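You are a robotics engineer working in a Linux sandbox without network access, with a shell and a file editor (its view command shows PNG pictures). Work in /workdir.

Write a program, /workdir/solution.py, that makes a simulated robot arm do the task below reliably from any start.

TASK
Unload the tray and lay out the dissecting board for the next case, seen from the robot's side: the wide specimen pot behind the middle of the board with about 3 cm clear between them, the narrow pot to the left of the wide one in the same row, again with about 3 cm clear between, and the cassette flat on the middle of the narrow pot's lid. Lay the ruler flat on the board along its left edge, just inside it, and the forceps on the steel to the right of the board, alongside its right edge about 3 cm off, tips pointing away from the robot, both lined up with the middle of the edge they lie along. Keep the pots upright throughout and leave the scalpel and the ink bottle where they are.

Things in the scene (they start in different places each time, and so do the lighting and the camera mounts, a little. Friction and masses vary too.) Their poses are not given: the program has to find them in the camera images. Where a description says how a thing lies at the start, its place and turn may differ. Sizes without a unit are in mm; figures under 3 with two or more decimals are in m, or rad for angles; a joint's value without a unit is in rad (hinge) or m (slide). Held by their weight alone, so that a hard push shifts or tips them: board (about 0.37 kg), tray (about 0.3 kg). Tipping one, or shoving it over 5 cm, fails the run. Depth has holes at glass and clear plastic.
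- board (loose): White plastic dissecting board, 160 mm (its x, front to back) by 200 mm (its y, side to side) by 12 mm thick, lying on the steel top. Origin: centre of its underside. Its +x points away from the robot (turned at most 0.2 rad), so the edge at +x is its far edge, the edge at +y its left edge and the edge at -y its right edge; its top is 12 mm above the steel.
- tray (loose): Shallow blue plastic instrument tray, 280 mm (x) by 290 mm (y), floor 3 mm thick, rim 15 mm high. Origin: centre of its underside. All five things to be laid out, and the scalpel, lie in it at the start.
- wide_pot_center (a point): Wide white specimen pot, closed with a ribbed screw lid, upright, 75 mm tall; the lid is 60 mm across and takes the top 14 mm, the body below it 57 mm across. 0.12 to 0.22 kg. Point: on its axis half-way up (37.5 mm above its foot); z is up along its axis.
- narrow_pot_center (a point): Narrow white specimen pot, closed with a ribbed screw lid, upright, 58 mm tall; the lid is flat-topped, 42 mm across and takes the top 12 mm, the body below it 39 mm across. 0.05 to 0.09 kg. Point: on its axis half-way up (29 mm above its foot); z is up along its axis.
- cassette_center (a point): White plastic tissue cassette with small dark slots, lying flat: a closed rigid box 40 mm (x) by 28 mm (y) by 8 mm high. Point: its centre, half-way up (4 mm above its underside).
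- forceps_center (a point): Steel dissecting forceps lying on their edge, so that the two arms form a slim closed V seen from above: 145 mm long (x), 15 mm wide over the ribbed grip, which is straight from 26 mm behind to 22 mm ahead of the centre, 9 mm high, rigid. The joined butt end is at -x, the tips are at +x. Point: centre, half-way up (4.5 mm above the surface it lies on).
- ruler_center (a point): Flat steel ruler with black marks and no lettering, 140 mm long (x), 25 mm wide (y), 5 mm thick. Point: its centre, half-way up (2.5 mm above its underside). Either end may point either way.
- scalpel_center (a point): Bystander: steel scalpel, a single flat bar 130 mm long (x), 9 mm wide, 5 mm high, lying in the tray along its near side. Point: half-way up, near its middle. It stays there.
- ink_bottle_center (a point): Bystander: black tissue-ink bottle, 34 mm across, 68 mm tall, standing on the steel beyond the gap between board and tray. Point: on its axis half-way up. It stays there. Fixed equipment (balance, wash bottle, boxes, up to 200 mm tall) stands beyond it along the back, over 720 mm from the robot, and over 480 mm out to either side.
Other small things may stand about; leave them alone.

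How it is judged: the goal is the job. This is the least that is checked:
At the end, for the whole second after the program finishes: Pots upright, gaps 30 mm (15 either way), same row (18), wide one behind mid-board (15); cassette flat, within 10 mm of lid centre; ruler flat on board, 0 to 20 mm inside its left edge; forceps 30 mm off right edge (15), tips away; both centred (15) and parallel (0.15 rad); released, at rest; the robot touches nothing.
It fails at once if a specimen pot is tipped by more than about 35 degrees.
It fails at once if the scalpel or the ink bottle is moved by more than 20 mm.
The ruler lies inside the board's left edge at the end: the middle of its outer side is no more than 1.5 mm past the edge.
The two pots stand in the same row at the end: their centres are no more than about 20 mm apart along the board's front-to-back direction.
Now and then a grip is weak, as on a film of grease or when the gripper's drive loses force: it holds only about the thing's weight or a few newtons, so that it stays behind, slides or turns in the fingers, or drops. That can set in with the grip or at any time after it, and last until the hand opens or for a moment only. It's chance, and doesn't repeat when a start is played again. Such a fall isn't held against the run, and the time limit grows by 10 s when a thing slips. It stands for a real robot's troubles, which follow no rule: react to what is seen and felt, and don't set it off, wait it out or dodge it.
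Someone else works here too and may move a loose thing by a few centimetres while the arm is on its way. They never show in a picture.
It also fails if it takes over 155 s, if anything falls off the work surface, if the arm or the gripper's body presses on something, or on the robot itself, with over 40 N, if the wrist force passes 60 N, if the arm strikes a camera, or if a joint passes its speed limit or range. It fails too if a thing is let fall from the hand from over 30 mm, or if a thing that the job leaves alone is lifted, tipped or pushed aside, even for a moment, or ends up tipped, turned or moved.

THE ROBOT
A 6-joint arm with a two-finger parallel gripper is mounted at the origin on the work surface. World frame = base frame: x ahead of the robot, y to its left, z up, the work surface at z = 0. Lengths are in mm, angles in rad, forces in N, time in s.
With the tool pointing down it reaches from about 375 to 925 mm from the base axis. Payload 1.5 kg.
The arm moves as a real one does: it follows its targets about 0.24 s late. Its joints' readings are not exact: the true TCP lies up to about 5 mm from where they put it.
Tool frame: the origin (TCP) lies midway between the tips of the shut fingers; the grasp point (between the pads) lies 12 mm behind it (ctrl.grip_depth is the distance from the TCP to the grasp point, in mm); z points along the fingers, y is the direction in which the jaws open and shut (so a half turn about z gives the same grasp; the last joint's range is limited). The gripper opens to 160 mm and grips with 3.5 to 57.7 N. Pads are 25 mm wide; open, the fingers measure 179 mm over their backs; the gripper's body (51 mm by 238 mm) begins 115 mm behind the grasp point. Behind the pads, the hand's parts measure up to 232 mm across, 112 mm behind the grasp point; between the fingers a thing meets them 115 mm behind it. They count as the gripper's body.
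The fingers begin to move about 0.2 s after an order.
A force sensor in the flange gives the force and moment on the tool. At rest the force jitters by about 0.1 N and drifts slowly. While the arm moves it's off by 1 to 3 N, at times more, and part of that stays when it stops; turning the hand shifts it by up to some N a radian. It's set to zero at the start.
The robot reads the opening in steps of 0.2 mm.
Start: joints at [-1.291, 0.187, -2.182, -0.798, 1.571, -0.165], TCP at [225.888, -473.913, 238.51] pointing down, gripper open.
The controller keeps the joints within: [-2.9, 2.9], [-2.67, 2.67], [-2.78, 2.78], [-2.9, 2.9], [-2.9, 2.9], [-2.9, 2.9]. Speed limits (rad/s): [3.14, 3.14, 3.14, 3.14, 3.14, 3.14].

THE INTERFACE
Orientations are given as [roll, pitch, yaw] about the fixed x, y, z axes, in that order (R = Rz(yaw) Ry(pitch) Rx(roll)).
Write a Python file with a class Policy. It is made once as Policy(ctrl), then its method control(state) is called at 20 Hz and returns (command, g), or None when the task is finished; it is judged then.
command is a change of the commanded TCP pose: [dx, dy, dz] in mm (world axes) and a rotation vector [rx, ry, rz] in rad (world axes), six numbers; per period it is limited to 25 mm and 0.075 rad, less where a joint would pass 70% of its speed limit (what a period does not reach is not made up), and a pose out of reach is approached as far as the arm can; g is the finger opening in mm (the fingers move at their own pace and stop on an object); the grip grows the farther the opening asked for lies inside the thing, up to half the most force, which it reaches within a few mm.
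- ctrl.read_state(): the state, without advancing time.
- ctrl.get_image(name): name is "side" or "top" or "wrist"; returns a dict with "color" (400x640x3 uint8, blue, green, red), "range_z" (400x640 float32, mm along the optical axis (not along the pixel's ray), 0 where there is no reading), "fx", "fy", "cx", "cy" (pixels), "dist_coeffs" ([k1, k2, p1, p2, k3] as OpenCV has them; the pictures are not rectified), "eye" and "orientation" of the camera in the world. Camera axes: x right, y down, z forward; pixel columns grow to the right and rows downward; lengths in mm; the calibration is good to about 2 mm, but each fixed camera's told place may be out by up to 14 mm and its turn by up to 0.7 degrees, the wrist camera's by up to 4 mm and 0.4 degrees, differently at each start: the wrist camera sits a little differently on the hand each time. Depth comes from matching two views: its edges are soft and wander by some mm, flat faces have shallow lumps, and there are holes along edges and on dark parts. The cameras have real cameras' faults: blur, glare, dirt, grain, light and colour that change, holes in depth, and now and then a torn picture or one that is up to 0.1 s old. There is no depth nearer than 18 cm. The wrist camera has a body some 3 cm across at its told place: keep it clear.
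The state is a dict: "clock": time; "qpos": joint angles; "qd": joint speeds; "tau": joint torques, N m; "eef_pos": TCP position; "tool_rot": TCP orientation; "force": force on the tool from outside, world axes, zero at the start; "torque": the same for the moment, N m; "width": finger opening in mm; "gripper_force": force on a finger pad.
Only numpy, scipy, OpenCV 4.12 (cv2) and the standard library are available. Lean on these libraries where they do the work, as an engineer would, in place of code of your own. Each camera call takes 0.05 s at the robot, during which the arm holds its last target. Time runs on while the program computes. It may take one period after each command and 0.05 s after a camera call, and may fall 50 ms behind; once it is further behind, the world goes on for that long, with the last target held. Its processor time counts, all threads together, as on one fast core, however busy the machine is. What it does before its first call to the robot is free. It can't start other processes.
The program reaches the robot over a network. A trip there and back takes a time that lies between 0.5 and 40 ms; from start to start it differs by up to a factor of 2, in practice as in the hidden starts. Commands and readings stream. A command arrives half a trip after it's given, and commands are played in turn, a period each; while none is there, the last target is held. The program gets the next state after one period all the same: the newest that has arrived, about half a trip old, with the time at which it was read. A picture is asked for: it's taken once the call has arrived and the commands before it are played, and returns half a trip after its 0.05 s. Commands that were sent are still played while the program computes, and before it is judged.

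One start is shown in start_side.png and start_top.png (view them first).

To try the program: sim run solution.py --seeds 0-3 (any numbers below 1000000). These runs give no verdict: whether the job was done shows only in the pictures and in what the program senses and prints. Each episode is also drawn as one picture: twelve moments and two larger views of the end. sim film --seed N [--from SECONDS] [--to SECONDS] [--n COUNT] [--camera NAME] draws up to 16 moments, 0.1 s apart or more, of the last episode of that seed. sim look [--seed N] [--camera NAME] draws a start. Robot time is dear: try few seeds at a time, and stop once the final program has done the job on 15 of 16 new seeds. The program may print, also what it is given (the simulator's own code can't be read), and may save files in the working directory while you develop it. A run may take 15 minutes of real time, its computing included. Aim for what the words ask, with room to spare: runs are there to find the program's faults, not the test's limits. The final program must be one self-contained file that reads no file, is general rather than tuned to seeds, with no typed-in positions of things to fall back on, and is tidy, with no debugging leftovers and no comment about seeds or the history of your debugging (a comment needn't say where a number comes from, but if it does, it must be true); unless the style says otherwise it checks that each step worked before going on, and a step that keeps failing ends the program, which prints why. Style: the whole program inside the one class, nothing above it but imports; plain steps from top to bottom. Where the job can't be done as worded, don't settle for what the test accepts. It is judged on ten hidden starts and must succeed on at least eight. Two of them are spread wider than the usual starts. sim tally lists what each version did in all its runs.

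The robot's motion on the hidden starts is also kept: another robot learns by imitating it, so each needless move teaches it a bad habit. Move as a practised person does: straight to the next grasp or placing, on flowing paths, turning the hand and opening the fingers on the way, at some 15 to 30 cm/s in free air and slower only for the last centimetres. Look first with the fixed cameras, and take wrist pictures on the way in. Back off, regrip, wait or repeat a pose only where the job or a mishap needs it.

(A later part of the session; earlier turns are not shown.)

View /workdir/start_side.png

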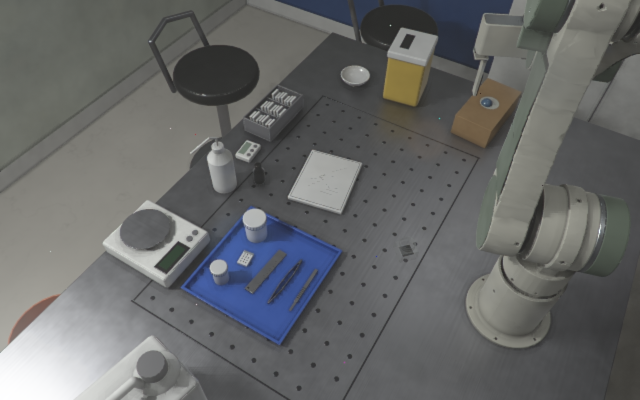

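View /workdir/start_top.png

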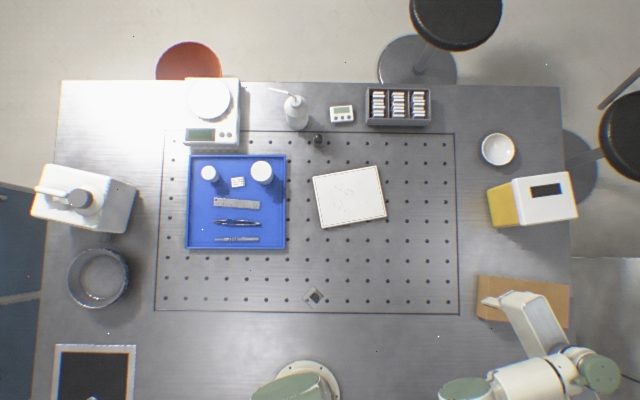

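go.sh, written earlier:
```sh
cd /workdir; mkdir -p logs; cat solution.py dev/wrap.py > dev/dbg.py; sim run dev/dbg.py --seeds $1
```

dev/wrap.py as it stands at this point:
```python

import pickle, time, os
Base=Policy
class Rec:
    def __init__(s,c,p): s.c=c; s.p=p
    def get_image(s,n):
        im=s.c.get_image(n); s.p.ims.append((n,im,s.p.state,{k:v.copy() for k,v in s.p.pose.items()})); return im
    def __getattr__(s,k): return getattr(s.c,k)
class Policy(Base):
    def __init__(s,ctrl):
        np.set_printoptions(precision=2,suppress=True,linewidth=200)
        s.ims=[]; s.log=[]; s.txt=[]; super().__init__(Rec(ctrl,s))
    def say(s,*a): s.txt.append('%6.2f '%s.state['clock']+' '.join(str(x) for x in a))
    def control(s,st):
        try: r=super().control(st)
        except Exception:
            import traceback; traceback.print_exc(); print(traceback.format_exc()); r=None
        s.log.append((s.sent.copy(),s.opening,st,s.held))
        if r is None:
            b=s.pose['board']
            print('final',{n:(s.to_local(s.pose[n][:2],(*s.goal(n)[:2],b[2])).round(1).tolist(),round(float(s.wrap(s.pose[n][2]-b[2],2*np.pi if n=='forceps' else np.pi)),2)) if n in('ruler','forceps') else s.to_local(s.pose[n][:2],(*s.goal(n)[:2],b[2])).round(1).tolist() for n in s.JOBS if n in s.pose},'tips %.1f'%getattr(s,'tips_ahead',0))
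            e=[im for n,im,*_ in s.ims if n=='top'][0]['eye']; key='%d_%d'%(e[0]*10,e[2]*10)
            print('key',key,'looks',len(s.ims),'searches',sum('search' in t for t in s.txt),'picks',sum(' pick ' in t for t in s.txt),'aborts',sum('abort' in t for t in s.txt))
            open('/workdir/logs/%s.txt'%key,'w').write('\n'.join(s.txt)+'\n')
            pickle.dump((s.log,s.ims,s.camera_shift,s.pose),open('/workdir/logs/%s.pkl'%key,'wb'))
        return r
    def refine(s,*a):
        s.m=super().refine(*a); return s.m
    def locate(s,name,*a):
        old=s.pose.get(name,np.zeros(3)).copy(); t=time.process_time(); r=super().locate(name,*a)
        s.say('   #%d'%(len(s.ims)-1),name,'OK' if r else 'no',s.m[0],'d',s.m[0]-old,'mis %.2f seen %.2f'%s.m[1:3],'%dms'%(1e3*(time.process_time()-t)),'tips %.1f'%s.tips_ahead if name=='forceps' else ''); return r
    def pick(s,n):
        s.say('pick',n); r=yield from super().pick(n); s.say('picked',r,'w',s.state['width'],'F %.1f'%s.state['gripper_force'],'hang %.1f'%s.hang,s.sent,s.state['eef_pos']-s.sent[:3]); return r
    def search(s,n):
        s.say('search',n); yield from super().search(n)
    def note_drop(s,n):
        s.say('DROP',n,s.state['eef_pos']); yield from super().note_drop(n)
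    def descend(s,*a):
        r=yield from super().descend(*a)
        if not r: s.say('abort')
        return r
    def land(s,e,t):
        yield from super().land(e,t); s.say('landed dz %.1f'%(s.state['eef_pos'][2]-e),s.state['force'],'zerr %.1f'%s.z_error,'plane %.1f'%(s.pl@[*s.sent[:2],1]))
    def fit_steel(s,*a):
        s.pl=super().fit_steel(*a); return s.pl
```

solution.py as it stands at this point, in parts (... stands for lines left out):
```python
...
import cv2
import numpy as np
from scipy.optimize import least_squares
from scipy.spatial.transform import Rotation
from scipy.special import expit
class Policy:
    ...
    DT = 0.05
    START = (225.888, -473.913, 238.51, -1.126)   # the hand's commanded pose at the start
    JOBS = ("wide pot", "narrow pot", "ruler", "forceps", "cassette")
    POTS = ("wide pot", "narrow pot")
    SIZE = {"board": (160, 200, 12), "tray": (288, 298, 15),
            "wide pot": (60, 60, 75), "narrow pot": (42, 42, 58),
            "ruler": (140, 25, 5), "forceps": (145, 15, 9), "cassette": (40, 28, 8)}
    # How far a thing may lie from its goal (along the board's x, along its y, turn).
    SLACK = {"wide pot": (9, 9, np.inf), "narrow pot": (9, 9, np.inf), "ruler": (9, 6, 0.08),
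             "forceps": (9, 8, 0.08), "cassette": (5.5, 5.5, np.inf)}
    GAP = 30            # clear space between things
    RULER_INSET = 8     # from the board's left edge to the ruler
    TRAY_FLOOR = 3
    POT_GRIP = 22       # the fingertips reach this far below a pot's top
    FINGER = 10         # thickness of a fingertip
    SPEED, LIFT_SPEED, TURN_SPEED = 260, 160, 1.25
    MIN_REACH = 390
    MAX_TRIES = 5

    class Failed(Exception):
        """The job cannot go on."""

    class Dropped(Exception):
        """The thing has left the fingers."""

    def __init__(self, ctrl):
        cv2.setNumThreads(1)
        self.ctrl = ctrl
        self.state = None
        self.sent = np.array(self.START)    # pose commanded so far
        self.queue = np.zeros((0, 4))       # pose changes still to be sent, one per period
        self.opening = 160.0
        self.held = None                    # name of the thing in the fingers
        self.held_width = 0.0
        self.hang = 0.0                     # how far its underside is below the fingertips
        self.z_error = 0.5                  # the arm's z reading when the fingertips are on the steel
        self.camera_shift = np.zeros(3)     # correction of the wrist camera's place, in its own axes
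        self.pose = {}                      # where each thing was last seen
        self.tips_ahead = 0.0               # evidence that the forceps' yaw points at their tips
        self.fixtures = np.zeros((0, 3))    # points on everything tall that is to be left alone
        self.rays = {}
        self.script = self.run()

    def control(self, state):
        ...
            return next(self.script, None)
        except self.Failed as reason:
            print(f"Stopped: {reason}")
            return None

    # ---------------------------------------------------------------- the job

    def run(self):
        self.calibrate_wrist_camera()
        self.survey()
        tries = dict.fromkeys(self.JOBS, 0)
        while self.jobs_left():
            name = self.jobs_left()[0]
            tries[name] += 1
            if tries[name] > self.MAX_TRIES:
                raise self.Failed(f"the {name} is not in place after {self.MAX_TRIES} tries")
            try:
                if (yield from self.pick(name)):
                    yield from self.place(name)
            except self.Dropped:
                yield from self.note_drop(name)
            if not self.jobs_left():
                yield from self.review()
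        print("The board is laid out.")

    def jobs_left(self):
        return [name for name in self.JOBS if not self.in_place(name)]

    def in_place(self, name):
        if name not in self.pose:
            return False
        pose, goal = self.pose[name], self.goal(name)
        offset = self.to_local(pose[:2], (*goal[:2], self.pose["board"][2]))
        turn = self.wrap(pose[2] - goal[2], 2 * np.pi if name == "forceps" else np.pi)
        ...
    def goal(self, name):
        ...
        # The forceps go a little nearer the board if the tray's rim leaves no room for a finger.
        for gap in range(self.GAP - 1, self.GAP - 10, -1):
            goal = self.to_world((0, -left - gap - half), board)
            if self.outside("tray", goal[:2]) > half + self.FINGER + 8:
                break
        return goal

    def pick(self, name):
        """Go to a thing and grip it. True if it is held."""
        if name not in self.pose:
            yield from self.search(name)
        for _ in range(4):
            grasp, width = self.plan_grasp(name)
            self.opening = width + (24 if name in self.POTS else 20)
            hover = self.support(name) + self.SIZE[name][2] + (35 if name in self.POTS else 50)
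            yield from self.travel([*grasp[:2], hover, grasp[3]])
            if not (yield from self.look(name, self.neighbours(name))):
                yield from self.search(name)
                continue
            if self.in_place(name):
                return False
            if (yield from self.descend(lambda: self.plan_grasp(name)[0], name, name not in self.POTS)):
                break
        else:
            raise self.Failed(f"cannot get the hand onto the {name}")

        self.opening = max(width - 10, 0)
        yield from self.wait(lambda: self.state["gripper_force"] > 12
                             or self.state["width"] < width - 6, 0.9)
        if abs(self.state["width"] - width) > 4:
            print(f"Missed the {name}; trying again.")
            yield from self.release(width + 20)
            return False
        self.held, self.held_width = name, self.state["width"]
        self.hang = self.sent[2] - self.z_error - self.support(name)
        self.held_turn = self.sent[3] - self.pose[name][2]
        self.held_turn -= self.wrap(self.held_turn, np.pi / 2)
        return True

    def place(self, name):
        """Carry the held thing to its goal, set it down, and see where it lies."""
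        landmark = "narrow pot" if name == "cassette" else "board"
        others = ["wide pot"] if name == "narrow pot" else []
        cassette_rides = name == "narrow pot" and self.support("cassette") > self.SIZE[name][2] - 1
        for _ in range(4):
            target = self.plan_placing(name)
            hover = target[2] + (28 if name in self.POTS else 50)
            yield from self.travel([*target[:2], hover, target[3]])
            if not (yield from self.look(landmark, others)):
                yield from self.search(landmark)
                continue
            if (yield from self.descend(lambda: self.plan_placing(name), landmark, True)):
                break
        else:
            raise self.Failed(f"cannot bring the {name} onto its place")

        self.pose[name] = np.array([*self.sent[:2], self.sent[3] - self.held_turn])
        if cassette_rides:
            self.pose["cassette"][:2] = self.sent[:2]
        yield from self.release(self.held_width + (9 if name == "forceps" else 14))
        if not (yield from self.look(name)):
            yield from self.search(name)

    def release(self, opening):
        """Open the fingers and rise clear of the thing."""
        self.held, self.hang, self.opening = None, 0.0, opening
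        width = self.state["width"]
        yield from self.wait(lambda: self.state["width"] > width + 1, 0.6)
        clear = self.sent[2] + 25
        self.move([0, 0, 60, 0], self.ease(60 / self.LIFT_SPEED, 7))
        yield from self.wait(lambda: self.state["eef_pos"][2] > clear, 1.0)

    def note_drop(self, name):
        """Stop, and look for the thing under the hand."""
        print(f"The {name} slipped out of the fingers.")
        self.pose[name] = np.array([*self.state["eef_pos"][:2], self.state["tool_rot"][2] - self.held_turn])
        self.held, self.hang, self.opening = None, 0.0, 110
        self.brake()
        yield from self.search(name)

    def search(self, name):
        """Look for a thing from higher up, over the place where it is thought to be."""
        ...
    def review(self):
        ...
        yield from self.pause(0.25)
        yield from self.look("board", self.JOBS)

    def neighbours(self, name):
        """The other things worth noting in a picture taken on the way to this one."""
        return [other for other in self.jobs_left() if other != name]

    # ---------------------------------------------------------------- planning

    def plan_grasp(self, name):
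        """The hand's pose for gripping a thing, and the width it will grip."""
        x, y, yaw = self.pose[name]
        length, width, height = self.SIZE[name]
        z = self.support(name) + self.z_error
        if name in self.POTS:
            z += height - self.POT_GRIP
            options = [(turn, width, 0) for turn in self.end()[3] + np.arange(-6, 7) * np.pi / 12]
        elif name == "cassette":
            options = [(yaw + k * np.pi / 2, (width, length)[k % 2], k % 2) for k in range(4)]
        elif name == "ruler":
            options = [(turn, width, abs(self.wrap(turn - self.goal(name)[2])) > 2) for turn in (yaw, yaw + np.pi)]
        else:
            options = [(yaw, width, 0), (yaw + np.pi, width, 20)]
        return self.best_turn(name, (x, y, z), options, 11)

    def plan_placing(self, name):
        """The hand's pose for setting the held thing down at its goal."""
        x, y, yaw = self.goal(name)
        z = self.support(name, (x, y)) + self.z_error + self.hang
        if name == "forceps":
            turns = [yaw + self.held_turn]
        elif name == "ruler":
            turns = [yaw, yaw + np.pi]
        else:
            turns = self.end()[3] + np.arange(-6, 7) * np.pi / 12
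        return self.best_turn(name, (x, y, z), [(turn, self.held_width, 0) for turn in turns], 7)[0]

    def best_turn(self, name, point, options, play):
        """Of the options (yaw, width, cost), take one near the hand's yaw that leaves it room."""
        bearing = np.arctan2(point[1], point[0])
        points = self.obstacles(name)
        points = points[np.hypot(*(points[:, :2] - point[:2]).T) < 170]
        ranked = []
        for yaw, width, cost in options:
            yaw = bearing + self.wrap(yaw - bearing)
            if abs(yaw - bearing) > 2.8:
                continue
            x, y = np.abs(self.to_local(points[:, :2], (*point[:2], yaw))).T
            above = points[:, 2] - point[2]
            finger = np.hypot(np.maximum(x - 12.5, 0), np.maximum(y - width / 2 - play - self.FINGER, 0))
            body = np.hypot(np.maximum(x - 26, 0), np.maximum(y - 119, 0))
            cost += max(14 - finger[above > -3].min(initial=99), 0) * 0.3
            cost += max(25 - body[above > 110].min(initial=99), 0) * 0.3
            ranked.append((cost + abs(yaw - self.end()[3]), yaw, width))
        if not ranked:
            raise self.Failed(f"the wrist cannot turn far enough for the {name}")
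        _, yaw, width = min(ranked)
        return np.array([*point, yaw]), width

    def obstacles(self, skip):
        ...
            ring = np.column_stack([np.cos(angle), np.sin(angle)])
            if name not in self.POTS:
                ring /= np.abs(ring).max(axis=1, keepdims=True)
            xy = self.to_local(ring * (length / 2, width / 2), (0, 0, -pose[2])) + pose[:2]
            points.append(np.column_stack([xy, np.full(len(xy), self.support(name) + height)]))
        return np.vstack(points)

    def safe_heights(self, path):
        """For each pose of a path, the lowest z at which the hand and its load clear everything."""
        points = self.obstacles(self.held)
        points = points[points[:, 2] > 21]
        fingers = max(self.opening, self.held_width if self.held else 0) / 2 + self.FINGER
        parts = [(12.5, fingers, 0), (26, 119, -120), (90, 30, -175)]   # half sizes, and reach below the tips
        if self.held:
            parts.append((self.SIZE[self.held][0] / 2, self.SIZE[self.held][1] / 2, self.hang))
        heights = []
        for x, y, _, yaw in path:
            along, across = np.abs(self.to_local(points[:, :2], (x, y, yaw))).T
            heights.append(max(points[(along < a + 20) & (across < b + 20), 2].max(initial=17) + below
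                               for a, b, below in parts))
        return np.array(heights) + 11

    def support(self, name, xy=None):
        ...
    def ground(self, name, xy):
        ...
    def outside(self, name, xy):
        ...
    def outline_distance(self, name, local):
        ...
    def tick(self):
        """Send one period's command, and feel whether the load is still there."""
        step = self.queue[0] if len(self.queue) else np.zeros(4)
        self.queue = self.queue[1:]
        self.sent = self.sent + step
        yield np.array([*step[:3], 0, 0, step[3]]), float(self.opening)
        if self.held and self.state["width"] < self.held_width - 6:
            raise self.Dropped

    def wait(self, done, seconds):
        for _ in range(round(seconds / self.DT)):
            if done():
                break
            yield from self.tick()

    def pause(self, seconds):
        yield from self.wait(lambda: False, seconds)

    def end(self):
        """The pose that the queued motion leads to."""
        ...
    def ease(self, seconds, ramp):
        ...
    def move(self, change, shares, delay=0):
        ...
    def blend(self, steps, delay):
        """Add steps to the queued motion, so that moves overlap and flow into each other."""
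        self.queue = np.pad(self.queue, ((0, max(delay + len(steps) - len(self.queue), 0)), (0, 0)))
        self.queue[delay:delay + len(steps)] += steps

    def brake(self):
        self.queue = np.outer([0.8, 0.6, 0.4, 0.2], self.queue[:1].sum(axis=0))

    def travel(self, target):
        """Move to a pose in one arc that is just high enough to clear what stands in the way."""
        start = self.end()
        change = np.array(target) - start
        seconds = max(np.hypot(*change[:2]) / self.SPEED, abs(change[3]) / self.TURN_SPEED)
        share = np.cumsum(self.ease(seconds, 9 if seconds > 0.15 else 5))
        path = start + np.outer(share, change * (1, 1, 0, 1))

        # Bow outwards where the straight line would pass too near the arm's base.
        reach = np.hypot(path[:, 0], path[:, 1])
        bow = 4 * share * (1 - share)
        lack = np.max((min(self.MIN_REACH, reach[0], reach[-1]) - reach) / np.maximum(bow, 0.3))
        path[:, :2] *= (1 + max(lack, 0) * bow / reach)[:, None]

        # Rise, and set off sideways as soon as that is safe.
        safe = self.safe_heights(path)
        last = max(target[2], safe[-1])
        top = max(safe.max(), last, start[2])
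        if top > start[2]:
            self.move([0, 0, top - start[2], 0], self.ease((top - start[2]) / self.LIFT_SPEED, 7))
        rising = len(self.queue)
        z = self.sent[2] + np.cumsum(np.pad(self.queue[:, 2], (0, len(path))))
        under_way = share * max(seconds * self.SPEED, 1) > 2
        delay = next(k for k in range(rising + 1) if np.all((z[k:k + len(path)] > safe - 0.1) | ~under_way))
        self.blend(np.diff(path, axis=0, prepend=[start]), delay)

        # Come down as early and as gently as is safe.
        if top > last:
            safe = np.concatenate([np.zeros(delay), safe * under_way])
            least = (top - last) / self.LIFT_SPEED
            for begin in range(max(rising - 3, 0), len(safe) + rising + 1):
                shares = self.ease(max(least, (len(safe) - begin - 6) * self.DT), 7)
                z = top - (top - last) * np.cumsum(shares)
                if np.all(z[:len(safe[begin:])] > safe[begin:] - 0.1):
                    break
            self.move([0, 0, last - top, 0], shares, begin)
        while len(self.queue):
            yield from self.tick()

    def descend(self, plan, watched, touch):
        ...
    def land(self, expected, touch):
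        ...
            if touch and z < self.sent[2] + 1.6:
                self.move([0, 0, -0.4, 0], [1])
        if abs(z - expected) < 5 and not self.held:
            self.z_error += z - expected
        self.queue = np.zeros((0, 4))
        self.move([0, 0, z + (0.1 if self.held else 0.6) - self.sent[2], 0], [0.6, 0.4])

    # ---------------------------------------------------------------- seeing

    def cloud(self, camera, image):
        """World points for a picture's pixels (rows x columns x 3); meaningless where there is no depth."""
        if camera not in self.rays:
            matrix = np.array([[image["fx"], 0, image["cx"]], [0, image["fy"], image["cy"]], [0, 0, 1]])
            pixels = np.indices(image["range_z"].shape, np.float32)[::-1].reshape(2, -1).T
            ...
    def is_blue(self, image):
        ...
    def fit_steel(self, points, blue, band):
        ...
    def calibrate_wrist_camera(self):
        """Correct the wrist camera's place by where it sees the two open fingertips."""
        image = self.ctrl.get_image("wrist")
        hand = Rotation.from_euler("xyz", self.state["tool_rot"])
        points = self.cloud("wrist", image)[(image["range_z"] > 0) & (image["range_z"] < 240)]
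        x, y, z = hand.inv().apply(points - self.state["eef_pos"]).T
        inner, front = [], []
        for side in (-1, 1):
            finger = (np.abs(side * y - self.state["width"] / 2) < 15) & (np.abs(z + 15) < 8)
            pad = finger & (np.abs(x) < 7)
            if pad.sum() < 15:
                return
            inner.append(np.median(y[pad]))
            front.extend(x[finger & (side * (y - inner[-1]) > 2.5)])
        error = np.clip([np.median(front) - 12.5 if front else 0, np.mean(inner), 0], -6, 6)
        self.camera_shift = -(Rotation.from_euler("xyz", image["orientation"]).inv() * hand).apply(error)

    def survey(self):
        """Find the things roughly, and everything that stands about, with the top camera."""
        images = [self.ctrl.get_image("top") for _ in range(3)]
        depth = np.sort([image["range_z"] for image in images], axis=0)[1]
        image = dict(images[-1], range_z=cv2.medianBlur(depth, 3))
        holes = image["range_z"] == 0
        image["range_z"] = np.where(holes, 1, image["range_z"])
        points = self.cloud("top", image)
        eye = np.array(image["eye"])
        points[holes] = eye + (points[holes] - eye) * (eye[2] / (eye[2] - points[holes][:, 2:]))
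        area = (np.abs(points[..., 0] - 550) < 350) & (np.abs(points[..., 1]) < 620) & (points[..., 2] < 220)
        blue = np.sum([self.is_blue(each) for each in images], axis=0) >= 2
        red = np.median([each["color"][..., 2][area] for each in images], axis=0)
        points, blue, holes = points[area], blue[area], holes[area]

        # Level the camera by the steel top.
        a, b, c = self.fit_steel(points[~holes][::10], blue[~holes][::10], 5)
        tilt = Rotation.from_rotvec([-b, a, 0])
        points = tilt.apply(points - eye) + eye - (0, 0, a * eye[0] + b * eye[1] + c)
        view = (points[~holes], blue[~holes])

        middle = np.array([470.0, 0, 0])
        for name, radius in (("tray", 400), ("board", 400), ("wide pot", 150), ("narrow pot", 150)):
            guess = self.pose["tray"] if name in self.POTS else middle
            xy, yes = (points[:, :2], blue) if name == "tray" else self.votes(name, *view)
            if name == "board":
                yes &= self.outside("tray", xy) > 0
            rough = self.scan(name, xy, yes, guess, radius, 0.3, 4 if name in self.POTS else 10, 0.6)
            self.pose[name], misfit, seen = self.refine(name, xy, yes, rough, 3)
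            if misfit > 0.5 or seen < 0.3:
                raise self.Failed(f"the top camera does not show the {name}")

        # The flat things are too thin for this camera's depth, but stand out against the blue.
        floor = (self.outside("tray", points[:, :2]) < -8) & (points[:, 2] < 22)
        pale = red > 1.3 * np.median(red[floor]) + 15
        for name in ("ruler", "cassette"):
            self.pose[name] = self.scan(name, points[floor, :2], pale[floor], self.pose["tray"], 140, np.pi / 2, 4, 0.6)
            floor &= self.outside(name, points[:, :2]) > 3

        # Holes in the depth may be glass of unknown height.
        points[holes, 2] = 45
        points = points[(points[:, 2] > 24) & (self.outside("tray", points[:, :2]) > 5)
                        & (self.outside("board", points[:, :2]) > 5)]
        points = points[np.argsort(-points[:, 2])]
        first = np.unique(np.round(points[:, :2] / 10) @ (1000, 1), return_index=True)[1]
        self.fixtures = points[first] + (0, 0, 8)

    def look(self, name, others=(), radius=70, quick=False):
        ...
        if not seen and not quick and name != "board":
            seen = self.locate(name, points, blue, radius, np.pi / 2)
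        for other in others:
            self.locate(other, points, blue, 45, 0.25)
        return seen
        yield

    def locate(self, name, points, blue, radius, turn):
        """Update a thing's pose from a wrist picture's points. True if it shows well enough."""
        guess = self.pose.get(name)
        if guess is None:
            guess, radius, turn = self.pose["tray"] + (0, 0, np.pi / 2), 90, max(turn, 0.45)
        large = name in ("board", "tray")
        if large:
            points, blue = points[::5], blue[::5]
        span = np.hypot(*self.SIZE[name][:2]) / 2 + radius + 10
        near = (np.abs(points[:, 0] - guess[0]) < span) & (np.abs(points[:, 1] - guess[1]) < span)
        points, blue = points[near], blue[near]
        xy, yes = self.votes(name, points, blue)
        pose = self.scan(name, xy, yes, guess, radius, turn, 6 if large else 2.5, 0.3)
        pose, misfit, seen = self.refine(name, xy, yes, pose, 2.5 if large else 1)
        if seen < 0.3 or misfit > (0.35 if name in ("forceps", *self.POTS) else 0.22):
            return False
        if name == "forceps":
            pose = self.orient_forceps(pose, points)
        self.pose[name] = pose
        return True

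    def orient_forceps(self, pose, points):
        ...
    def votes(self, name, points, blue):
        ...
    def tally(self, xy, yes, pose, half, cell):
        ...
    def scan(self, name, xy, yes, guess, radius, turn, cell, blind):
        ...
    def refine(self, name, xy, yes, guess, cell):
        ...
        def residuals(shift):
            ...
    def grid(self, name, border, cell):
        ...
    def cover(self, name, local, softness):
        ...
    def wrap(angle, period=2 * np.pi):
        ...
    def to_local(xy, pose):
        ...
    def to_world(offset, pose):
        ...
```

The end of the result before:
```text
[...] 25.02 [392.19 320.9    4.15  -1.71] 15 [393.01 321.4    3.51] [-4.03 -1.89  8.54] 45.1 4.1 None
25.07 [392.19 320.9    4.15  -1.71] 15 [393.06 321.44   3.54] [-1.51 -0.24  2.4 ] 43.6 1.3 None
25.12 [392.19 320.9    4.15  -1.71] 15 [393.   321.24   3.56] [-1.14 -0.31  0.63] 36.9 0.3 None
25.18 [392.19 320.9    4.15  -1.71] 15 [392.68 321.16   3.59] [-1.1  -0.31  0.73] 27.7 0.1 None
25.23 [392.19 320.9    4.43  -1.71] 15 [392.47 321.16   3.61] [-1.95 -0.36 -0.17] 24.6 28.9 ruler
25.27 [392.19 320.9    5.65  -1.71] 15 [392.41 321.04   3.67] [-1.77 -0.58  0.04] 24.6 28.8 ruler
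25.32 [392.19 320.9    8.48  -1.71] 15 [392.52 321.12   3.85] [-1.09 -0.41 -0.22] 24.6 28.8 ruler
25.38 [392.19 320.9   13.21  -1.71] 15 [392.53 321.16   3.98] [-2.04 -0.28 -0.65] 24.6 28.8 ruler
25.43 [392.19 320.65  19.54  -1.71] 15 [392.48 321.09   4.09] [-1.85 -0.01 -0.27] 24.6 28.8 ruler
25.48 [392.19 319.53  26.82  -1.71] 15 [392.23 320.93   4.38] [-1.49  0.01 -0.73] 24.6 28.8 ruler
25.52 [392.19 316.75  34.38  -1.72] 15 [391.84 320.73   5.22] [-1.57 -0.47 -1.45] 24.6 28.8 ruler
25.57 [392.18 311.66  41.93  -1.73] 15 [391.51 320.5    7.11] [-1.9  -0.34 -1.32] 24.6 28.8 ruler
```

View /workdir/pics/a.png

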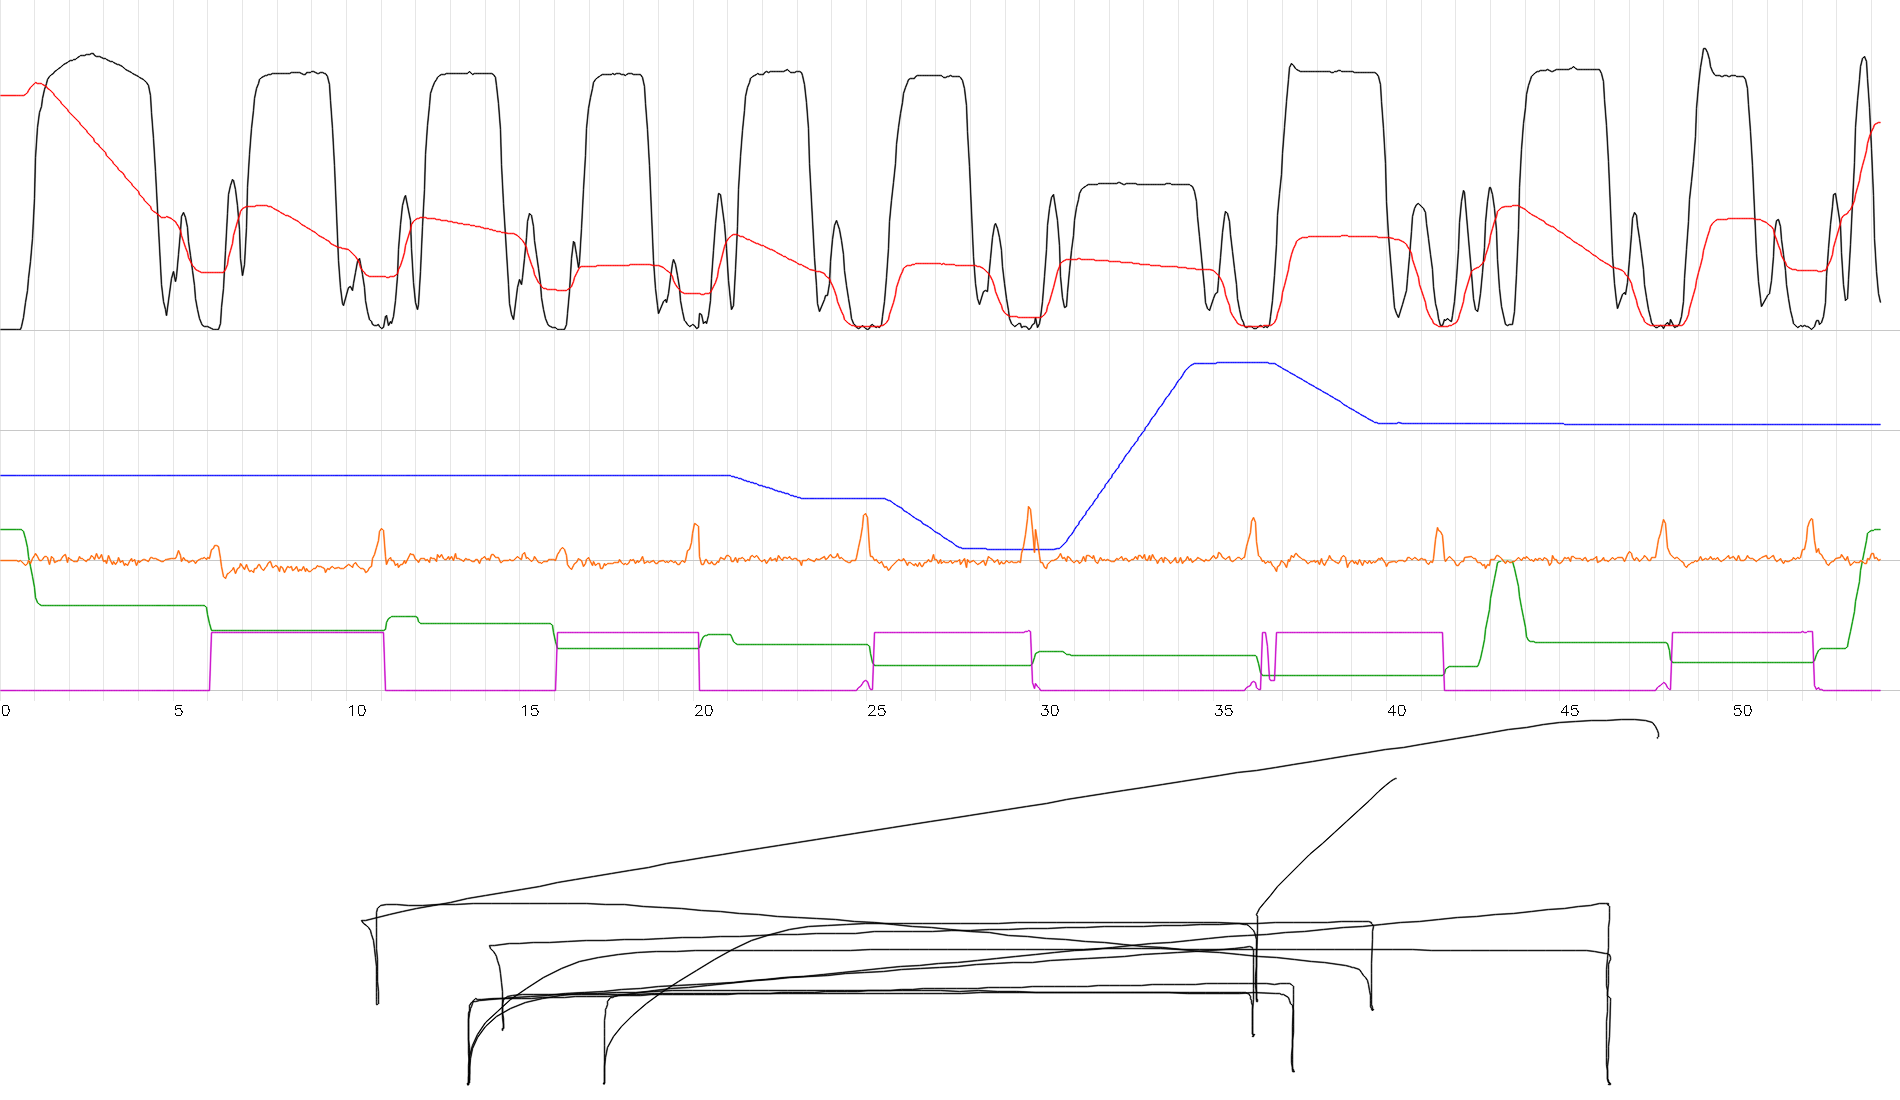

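```bash
cd /workdir; python3 - <<'E'
s=open('solution.py').read()
def cut(a,b,new):
    global s
    i=s.index(a); j=s.index(b,i); s=s[:i]+new+s[j:]
def rep(a,b):
    global s
    assert s.count(a)==1,(a,s.count(a)); s=s.replace(a,b)
rep("POT_GRIP = 22 ","POT_GRIP = 18 ")
rep("260, 160, 1.25","270, 150, 1.25")
rep('''    class Dropped(Exception):
        """The thing has left the fingers."""''','''    class Lost(Exception):
        """The named thing is not where it should be."""''')
rep('''        self.hang = 0.0  ''','''        self.held_turn = 0.0                # the hand's yaw less the thing's
        self.hang = 0.0  ''')
rep('''        self.z_error = 0.5 ''','''        self.just_left = None               # (name of the thing last let go, z at which the fingers are clear of it)
        self.z_error = 0.5 ''')
rep('''        self.pose = {}  ''','''        self.camera_height = 0.0            # of the wrist camera above the fingertips
        self.backlog = []                   # things still to be found in the last picture, one per period
        self.pose = {}  ''')
cut("    def run(self):","    def jobs_left",'''    def run(self):
        self.calibrate_wrist_camera()
        self.survey()
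        tries = dict.fromkeys(self.JOBS, 0)
        while self.jobs_left():
            name = self.jobs_left()[0]
            tries[name] += 1
            if tries[name] > self.MAX_TRIES:
                raise self.Failed(f"the {name} is not in place after {self.MAX_TRIES} tries")
            try:
                if (yield from self.pick(name)):
                    yield from self.place(name)
                if not self.jobs_left():
                    yield from self.review()
            except self.Lost as lost:
                self.brake()
                yield from self.search(lost.args[0])
                if not self.jobs_left():
                    yield from self.review()
        print("The board is laid out.")

''')
cut("    def pick(self","    # ---------------------------------------------------------------- planning",'''    def pick(self, name):
        """Go to a thing and grip it. True if it is held."""
        if name not in self.pose:
            yield from self.search(name)
        pot = name in self.POTS
        others = [other for other in self.jobs_left() if other != name]
        heights = (self.POT_GRIP + 42, self.POT_GRIP + 14) if pot else (58, 26)
        yield from self.approach(lambda: self.plan_grasp(name), name, *heights, later=others)
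        if self.in_place(name):
            return False
        grasp, opening = self.plan_grasp(name)
        yield from self.land(grasp[2], touch=not pot)

        width = opening - 2 * self.PICK_PLAY
        self.opening = width - 10
        yield from self.wait(lambda: self.state["width"] < width - 6 or (
            self.state["gripper_force"] > 12 and self.state["width"] < width + 4), 0.8)
        self.resync()
        if abs(self.state["width"] - width) > 4:
            print(f"Missed the {name}.")
            yield from self.release(name, opening)
            raise self.Lost(name)
        self.held, self.held_width = name, self.state["width"]
        self.hang = self.sent[2] - self.z_error - self.support(name)
        self.held_turn = self.sent[3] - self.pose[name][2]
        self.held_turn -= self.wrap(self.held_turn, np.pi / 2)
        return True

    def place(self, name):
        """Carry the held thing to its goal and set it down."""
        landmark = "narrow pot" if name == "cassette" else "board"
        others = ["wide pot"] if name == "narrow pot" else []
        cassette_rides = name == "narrow pot" and self.support("cassette") > self.SIZE[name][2] - 1
        heights = (40, 20) if name in self.POTS else (58, 36) if name == "cassette" else (52, 22)
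        yield from self.approach(lambda: self.plan_placing(name), landmark, *heights, first=others)
        yield from self.land(self.plan_placing(name)[0][2], touch=True)

        self.pose[name] = np.array([*self.sent[:2], self.sent[3] - self.held_turn])
        if cassette_rides:
            self.pose["cassette"][:2] = self.sent[:2]
        yield from self.release(name, self.held_width + (10 if name == "forceps" else 14))

    def release(self, name, opening):
        """Open the fingers. The next move rises from the thing and checks it on the way."""
        self.held, self.hang, self.opening = None, 0.0, opening
        width = self.state["width"]
        yield from self.wait(lambda: self.state["width"] > width + 1, 0.6)
        self.resync()
        self.just_left = (name, self.sent[2] + 22)

    def search(self, name):
        """Look for a thing from higher up, over the place where it is thought to be."""
        spot = self.pose.get(name, self.pose["tray"])
        self.just_left = self.just_left and (None, self.just_left[1])
        for height, radius in ((125, 100), (200, 160), (290, 260)):
            yield from self.travel([*spot[:2], height, self.end()[3]], 130)
            yield from self.pause(len(self.queue) * self.DT + 0.1)
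            if self.look(name, radius=radius):
                return
        raise self.Failed(f"cannot find the {name}")

    def review(self):
        """Draw back above the board and check the whole layout."""
        spot = self.to_world((30, 0), self.pose["board"])
        yield from self.travel([*spot[:2], 210, self.end()[3]], 160)
        yield from self.pause(len(self.queue) * self.DT + 0.25)
        self.look("board", later=self.JOBS)
        yield from self.wait(lambda: not self.backlog, 1)

''')
rep('"""The hand\'s pose for gripping a thing, and the width it will grip."""','"""The hand\'s pose and opening for gripping a thing."""')
rep('''options = [(turn, width, abs(self.wrap(turn - self.goal(name)[2])) > 2) for turn in (yaw, yaw + np.pi)]''','''options = [(yaw, width, 0), (yaw + np.pi, width, 0)]''')
rep('''return self.best_turn(name, (x, y, z), options, 11)''','''return self.best_turn(name, (x, y, z), options, self.PICK_PLAY)''')
rep('''    SPEED, LIFT''','''    PICK_PLAY = 11      # room between each finger and a thing about to be gripped
    SPEED, LIFT''')
cut('''        """The hand's pose for setting''',"    def best_turn",'''        """The hand's pose and opening for setting the held thing down at its goal."""
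        x, y, yaw = self.goal(name)
        z = self.support(name, (x, y)) + self.z_error + self.hang
        if name in ("ruler", "forceps"):
            turns = [yaw + (self.held_turn if name == "forceps" else 0)]
        else:
            turns = self.end()[3] + np.arange(-6, 7) * np.pi / 12
        return self.best_turn(name, (x, y, z), [(turn, self.held_width, 0) for turn in turns], 7)

''')
rep("return np.array([*point, yaw]), width\n","return np.array([*point, yaw]), width + 2 * play\n")
rep("def safe_heights(self, path):","def safe_heights(self, path, opening):")
rep('''        fingers = max(self.opening, self.held_width if self.held else 0) / 2 + self.FINGER
''','''        fingers = max(self.opening, opening) / 2 + self.FINGER
''')
rep('''            parts.append((self.SIZE[self.held][0] / 2, self.SIZE[self.held][1] / 2, self.hang))
''','''            length, width, height = self.SIZE[self.held]
            parts.append((length / 2, width / 2, max(self.hang, height - 7)))   # it may slide down
''')
cut('''        yield np.array([*step[:3]''',"    def wait(",'''        yield np.array([*step[:3], 0, 0, step[3]]), float(self.opening)
        if self.backlog:
            self.locate(*self.backlog.pop(0))
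        if self.held and self.state["width"] < self.held_width - 6:
            name, self.held, self.hang = self.held, None, 0.0
            print(f"The {name} slipped out of the fingers.")
            self.pose[name] = np.array([*self.state["eef_pos"][:2], self.state["tool_rot"][2] - self.held_turn])
            raise self.Lost(name)

    def resync(self):
        """With the arm at rest: if it could not follow all commands, count on from where it is."""
        if np.linalg.norm(self.state["eef_pos"][:2] - self.sent[:2]) > 4:
            self.sent[:2] = self.state["eef_pos"][:2]

''')
cut("    def travel(","    # ---------------------------------------------------------------- seeing",'''    def travel(self, target, opening, glide=0):
        """Move to a pose in one arc, just high enough to clear what stands in the way.

        The arc curves on downwards by glide. Returns when only the way down is left in the queue.
        """
        start = self.end()
        change = np.array(target) - start
        seconds = max(np.hypot(*change[:2]) / self.SPEED, abs(change[3]) / self.TURN_SPEED)
        share = np.cumsum(self.ease(seconds, 10 if seconds > 0.15 else 6))
        path = start + np.outer(share, change * (1, 1, 0, 1))

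        # Bow outwards where the straight line would pass too near the arm's base.
        reach = np.hypot(path[:, 0], path[:, 1])
        bow = 4 * share * (1 - share)
        lack = np.max((min(self.MIN_REACH, reach[0], reach[-1]) - reach) / np.maximum(bow, 0.3))
        path[:, :2] *= (1 + max(lack, 0) * bow / reach)[:, None]

        # Rise, and set off sideways as soon as that is safe.
        safe = self.safe_heights(path, opening)
        last = max(target[2], safe[-1])
        top = max(safe.max(), last, start[2])
        if self.just_left or (self.held and start[2] < safe[0]):
            top = max(top, safe[0] + 14, start[2] + 40)
        if top > start[2]:
            self.move([0, 0, top - start[2], 0], self.ease((top - start[2]) / self.LIFT_SPEED, 7))
        rising = len(self.queue)
        z = self.sent[2] + np.cumsum(np.pad(self.queue[:, 2], (0, len(path))))
        safe *= share * seconds * self.SPEED > 2
        delay = next(k for k in range(rising + 1) if np.all(z[k:k + len(path)] > safe - 0.1))
        self.blend(np.diff(path, axis=0, prepend=[start]), delay)
        arrival = delay + len(path)

        # Come down as early and as gently as is safe.
        if top > last:
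            safe = np.pad(safe, (delay, 0))
            for begin in range(max(rising - 3, 0), arrival + rising + 1):
                shares = self.ease(max((top - last) / self.LIFT_SPEED, (arrival - begin - 9) * self.DT), 7)
                z = top - (top - last) * np.cumsum(shares)
                if np.all(z[:len(safe[begin:])] > safe[begin:begin + len(z)] - 0.1):
                    break
            self.move([0, 0, last - top, 0], shares, begin)
        if glide:
            drop = last - target[2] + glide
            early = 7 if safe[-8:].max() < last - 8 else 4
            self.move([0, 0, -drop, 0], self.ease(drop / 110, 7), max(len(self.queue) - early, rising))

        while arrival > 0 or self.just_left:
            if self.just_left and (self.state["eef_pos"][2] > self.just_left[1] or arrival < -20):
                name, self.just_left = self.just_left[0], None
                if name and not (self.look(name) and self.in_place(name)):
                    print(f"The {name} does not lie where it was put.")
                    raise self.Lost(name)
            if not (self.held or self.just_left):
                self.opening = opening
            arrival -= 1
            yield from self.tick()

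    def approach(self, plan, watched, view, stop, first=(), later=()):
        """Travel to a little above the planned pose, and aim by wrist pictures on the way in.

        The hand comes in at the height view above that pose, and curves down to the height stop.
        """
        for _ in range(self.MAX_TRIES):
            target, opening = plan()
            yield from self.travel(target + (0, 0, view, 0), opening, view - stop)
            seen = False
            for delay in (0, 0.2):
                yield from self.pause(delay)
                found = self.look(watched, first, later)
                seen, later = seen or found, ()
                target, new_opening = plan()
                change = (target - self.end()) * (1, 1, 0, 1)
                miss = max(np.hypot(*change[:2]), 60 * abs(change[3]), 2 * abs(new_opening - opening))
                if miss > 22:
                    break
                self.move(change, self.ease(0.1, 5))
                if found and miss < 4.5:
                    break
            if seen and miss <= 22:
                return
            self.brake()
            if not seen:
                yield from self.search(watched)
        raise self.Failed(f"cannot line the hand up with the {watched}")

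    def land(self, expected, touch):
        """Go down to a height. With touch, feel for the surface there and stop without pressing."""
        drop = self.end()[2] - expected + (1.2 if touch else 0)
        self.move([0, 0, -drop, 0], self.ease(drop / 80, 6), max(len(self.queue) - 6, 0))
        forces = [self.state["force"][2]]
        for _ in range(100):
            yield from self.tick()
            z = self.state["eef_pos"][2]
            if self.state["force"][2] - np.median(forces) > (3 if z < expected + 6 else 9):
                break
            forces.append(self.state["force"][2])
            if len(self.queue):
                continue
            if z < expected - 14 or (not touch and z < expected + 3):
                return
            if touch and z < self.sent[2] + 1.8:
                self.move([0, 0, -0.4, 0], [1])
        if touch and not self.held and abs(z - expected) < 3:
            self.z_error += z - expected
        self.queue = np.zeros((0, 4))
        self.move([0, 0, z + (0 if self.held else 0.5) - self.sent[2], 0], [0.7, 0.3])

''')
rep('''        inner, front = [], []
''','''        self.camera_height = -hand.inv().apply(image["eye"] - self.state["eef_pos"])[2]
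        inner, front = [], []
''')
cut("    def look(","    def locate(",'''    def look(self, name, first=(), later=(), radius=70):
        """Take a wrist picture and update the things in it. True if the named one was seen."""
        self.backlog = []
        image = self.ctrl.get_image("wrist")
        valid = image["range_z"] > 0
        points, blue = self.cloud("wrist", image)[valid], self.is_blue(image)[valid]
        if self.held in self.POTS:
            self.measure_hang(points, image["eye"][2] - self.camera_height)
        plane = self.fit_steel(points[::60], blue[::60], 2.5)
        if plane is None:
            return False
        points[:, 2] -= points[:, 0] * plane[0] + points[:, 1] * plane[1] + plane[2]
        bases = [base for base in ("tray", "board") if base != name and self.outside(base, self.sent[:2]) < 45]
        for other in (*bases, *first):
            self.locate(other, points, blue, 50, 0.2)
        self.backlog = [(other, points, blue, 45, 0.25) for other in later]
        return (self.locate(name, points, blue, radius, 0.25)
                or (name not in ("board", *self.POTS) and self.locate(name, points, blue, radius, np.pi / 2)))

    def measure_hang(self, points, fingertips):
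        """See by its lid whether the held pot has slid down between the fingers."""
        lid = points[(points[:, 2] > fingertips - 4) & (points[:, 2] < fingertips + self.POT_GRIP + 6)]
        lid = lid[np.hypot(*(lid[:, :2] - self.state["eef_pos"][:2]).T) < 18]
        if len(lid) > 200:
            hang = self.SIZE[self.held][2] - (np.median(lid[:, 2]) - fingertips)
            if hang > self.hang + 4.5:
                self.hang = hang

''')
rep('''        pose = self.scan(name, xy, yes, guess, radius, turn, 6 if large else 2.5, 0.3)
        pose, misfit, seen = self.refine(name, xy, yes, pose, 2.5 if large else 1)
''','''        rough = self.scan(name, xy, yes, guess, radius, turn, 6 if large else 2.5, 0.55 if name == "forceps" else 0.35)
        pose, misfit, seen = self.refine(name, xy, yes, rough, 2.5 if large else 1)
        if np.hypot(*(pose - rough)[:2]) > (8 if large else 4):
            pose, misfit, seen = self.refine(name, xy, yes, pose, 2.5 if large else 1)
''')
rep('''        points = points[(points[:, 2] > 24) & (self.outside("tray"''','''        own_hand = (np.hypot(*(points[:, :2] - self.sent[:2]).T) < 170) & (points[:, 2] > 120)
        points = points[(points[:, 2] > 24) & ~own_hand & (self.outside("tray"''')
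open('solution.py','w').write(s)

s=open('dev/wrap.py').read()
cut("    def note_drop","    def land",'''    def brake(s):
        s.say('abort',s.state['eef_pos']); super().brake()
    def orient_forceps(s,pose,points):
        along, across = s.to_local(points[:, :2], pose).T
        relief = points[:, 2] - s.support("forceps", pose[:2]); o=[]
        for side in (-1, 1):
            end = (np.abs(side * along - 65) < 6) & (np.abs(across) < 2.5) & (relief < 14)
            o.append('%.1f(%d)'%(np.percentile(relief[end], 70) if end.any() else 0,end.sum()))
        r=super().orient_forceps(pose,points)
        s.say('ends',*(o if r[2]==pose[2] else o[::-1]),'z %.0f'%s.state['eef_pos'][2]); return r
''')
s=s.replace("super().land(e,t)","super().land(e,touch)").replace("def land(s,e,t)","def land(s,e,touch)").replace("'zerr","'hang %.1f'%s.hang,'zerr")
s=s.replace("print('key',key,","print('weak',[('%.1f'%l[2]['clock'],l[3]) for k,l in zip(s.log,s.log[1:]) if k[3] and l[3] and l[2]['gripper_force']<15<k[2]['gripper_force']],'key',key,")
open('dev/wrap.py','w').write(s)
E
rm logs/*; sh dev/go.sh 0,2,4,5 || sh dev/go.sh 2-5
```

```text
seed 0: ran (41.34 s, 0.15 s of it while the program computed)
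  peaks (forces smoothed over 0.04 s; joint_speed as a share of its limit): {'wrist_N': 11.1, 'joint_speed': 0.52}
  printed:
    The board is laid out.
    final {'wide pot': [2.5, 0.9], 'narrow pot': [4.5, 1.7], 'ruler': ([1.8, -0.1], -0.0), 'forceps': ([2.2, -0.8], 0.02), 'cassette': [0.4, -0.4]} tips 8.0
    weak [] key 4145_11916 looks 23 searches 0 picks 5 aborts 0
seed 2: ran (46.65 s, 0.14 s of it while the program computed)
  peaks (forces smoothed over 0.04 s; joint_speed as a share of its limit): {'wrist_N': 18.9, 'joint_speed': 0.52}; upsets: ['board was moved 19 mm at 6.3 s']
  printed:
    The board is laid out.
    final {'wide pot': [2.2, 2.2], 'narrow pot': [6.1, 1.7], 'ruler': ([0.5, -0.4], -0.01), 'forceps': ([4.5, -1.6], 0.03), 'cassette': [-1.8, -4.3]} tips 7.3
    weak [('15.4', 'narrow pot')] key 4045_12228 looks 27 searches 1 picks 5 aborts 1
seed 4: ran (22.23 s, 0.13 s of it while the program computed)
  peaks (forces smoothed over 0.04 s; joint_speed as a share of its limit): {'wrist_N': 44.99, 'joint_speed': 0.2}
  printed:
    The narrow pot does not lie where it was put.
    Missed the narrow pot.
    Stopped: cannot find the narrow pot
    final {'wide pot': [2.0, 1.0], 'narrow pot': [27.7, 13.5], 'ruler': ([-7.5, -388.1], -1.54), 'forceps': ([53.4, -167.9], 1.65), 'cassette': [-45.9, -304.5]} tips 2.0
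    weak [] key 3904_12045 looks 16 searches 2 picks 4 aborts 2
seed 5: ran (45.78 s, 0.13 s of it while the program computed)
  peaks (forces smoothed over 0.04 s; joint_speed as a share of its limit): {'wrist_N': 19.53, 'joint_speed': 0.5}
  printed:
    The board is laid out.
    final {'wide pot': [2.1, 3.0], 'narrow pot': [5.4, -1.1], 'ruler': ([1.0, -3.1], -0.01), 'forceps': ([0.1, -3.6], -0.01), 'cassette': [0.2, 0.6]} tips 4.2
    weak [('16.6', 'narrow pot'), ('29.8', 'forceps')] key 4021_11956 looks 23 searches 0 picks 5 aborts 0
seed 0 drawn, picture: /workdir/pics/film_27_0.png
seed 2 drawn, picture: /workdir/pics/film_27_2.png
seed 4 drawn, picture: /workdir/pics/film_27_4.png
seed 5 drawn, picture: /workdir/pics/film_27_5.png
4 run
```

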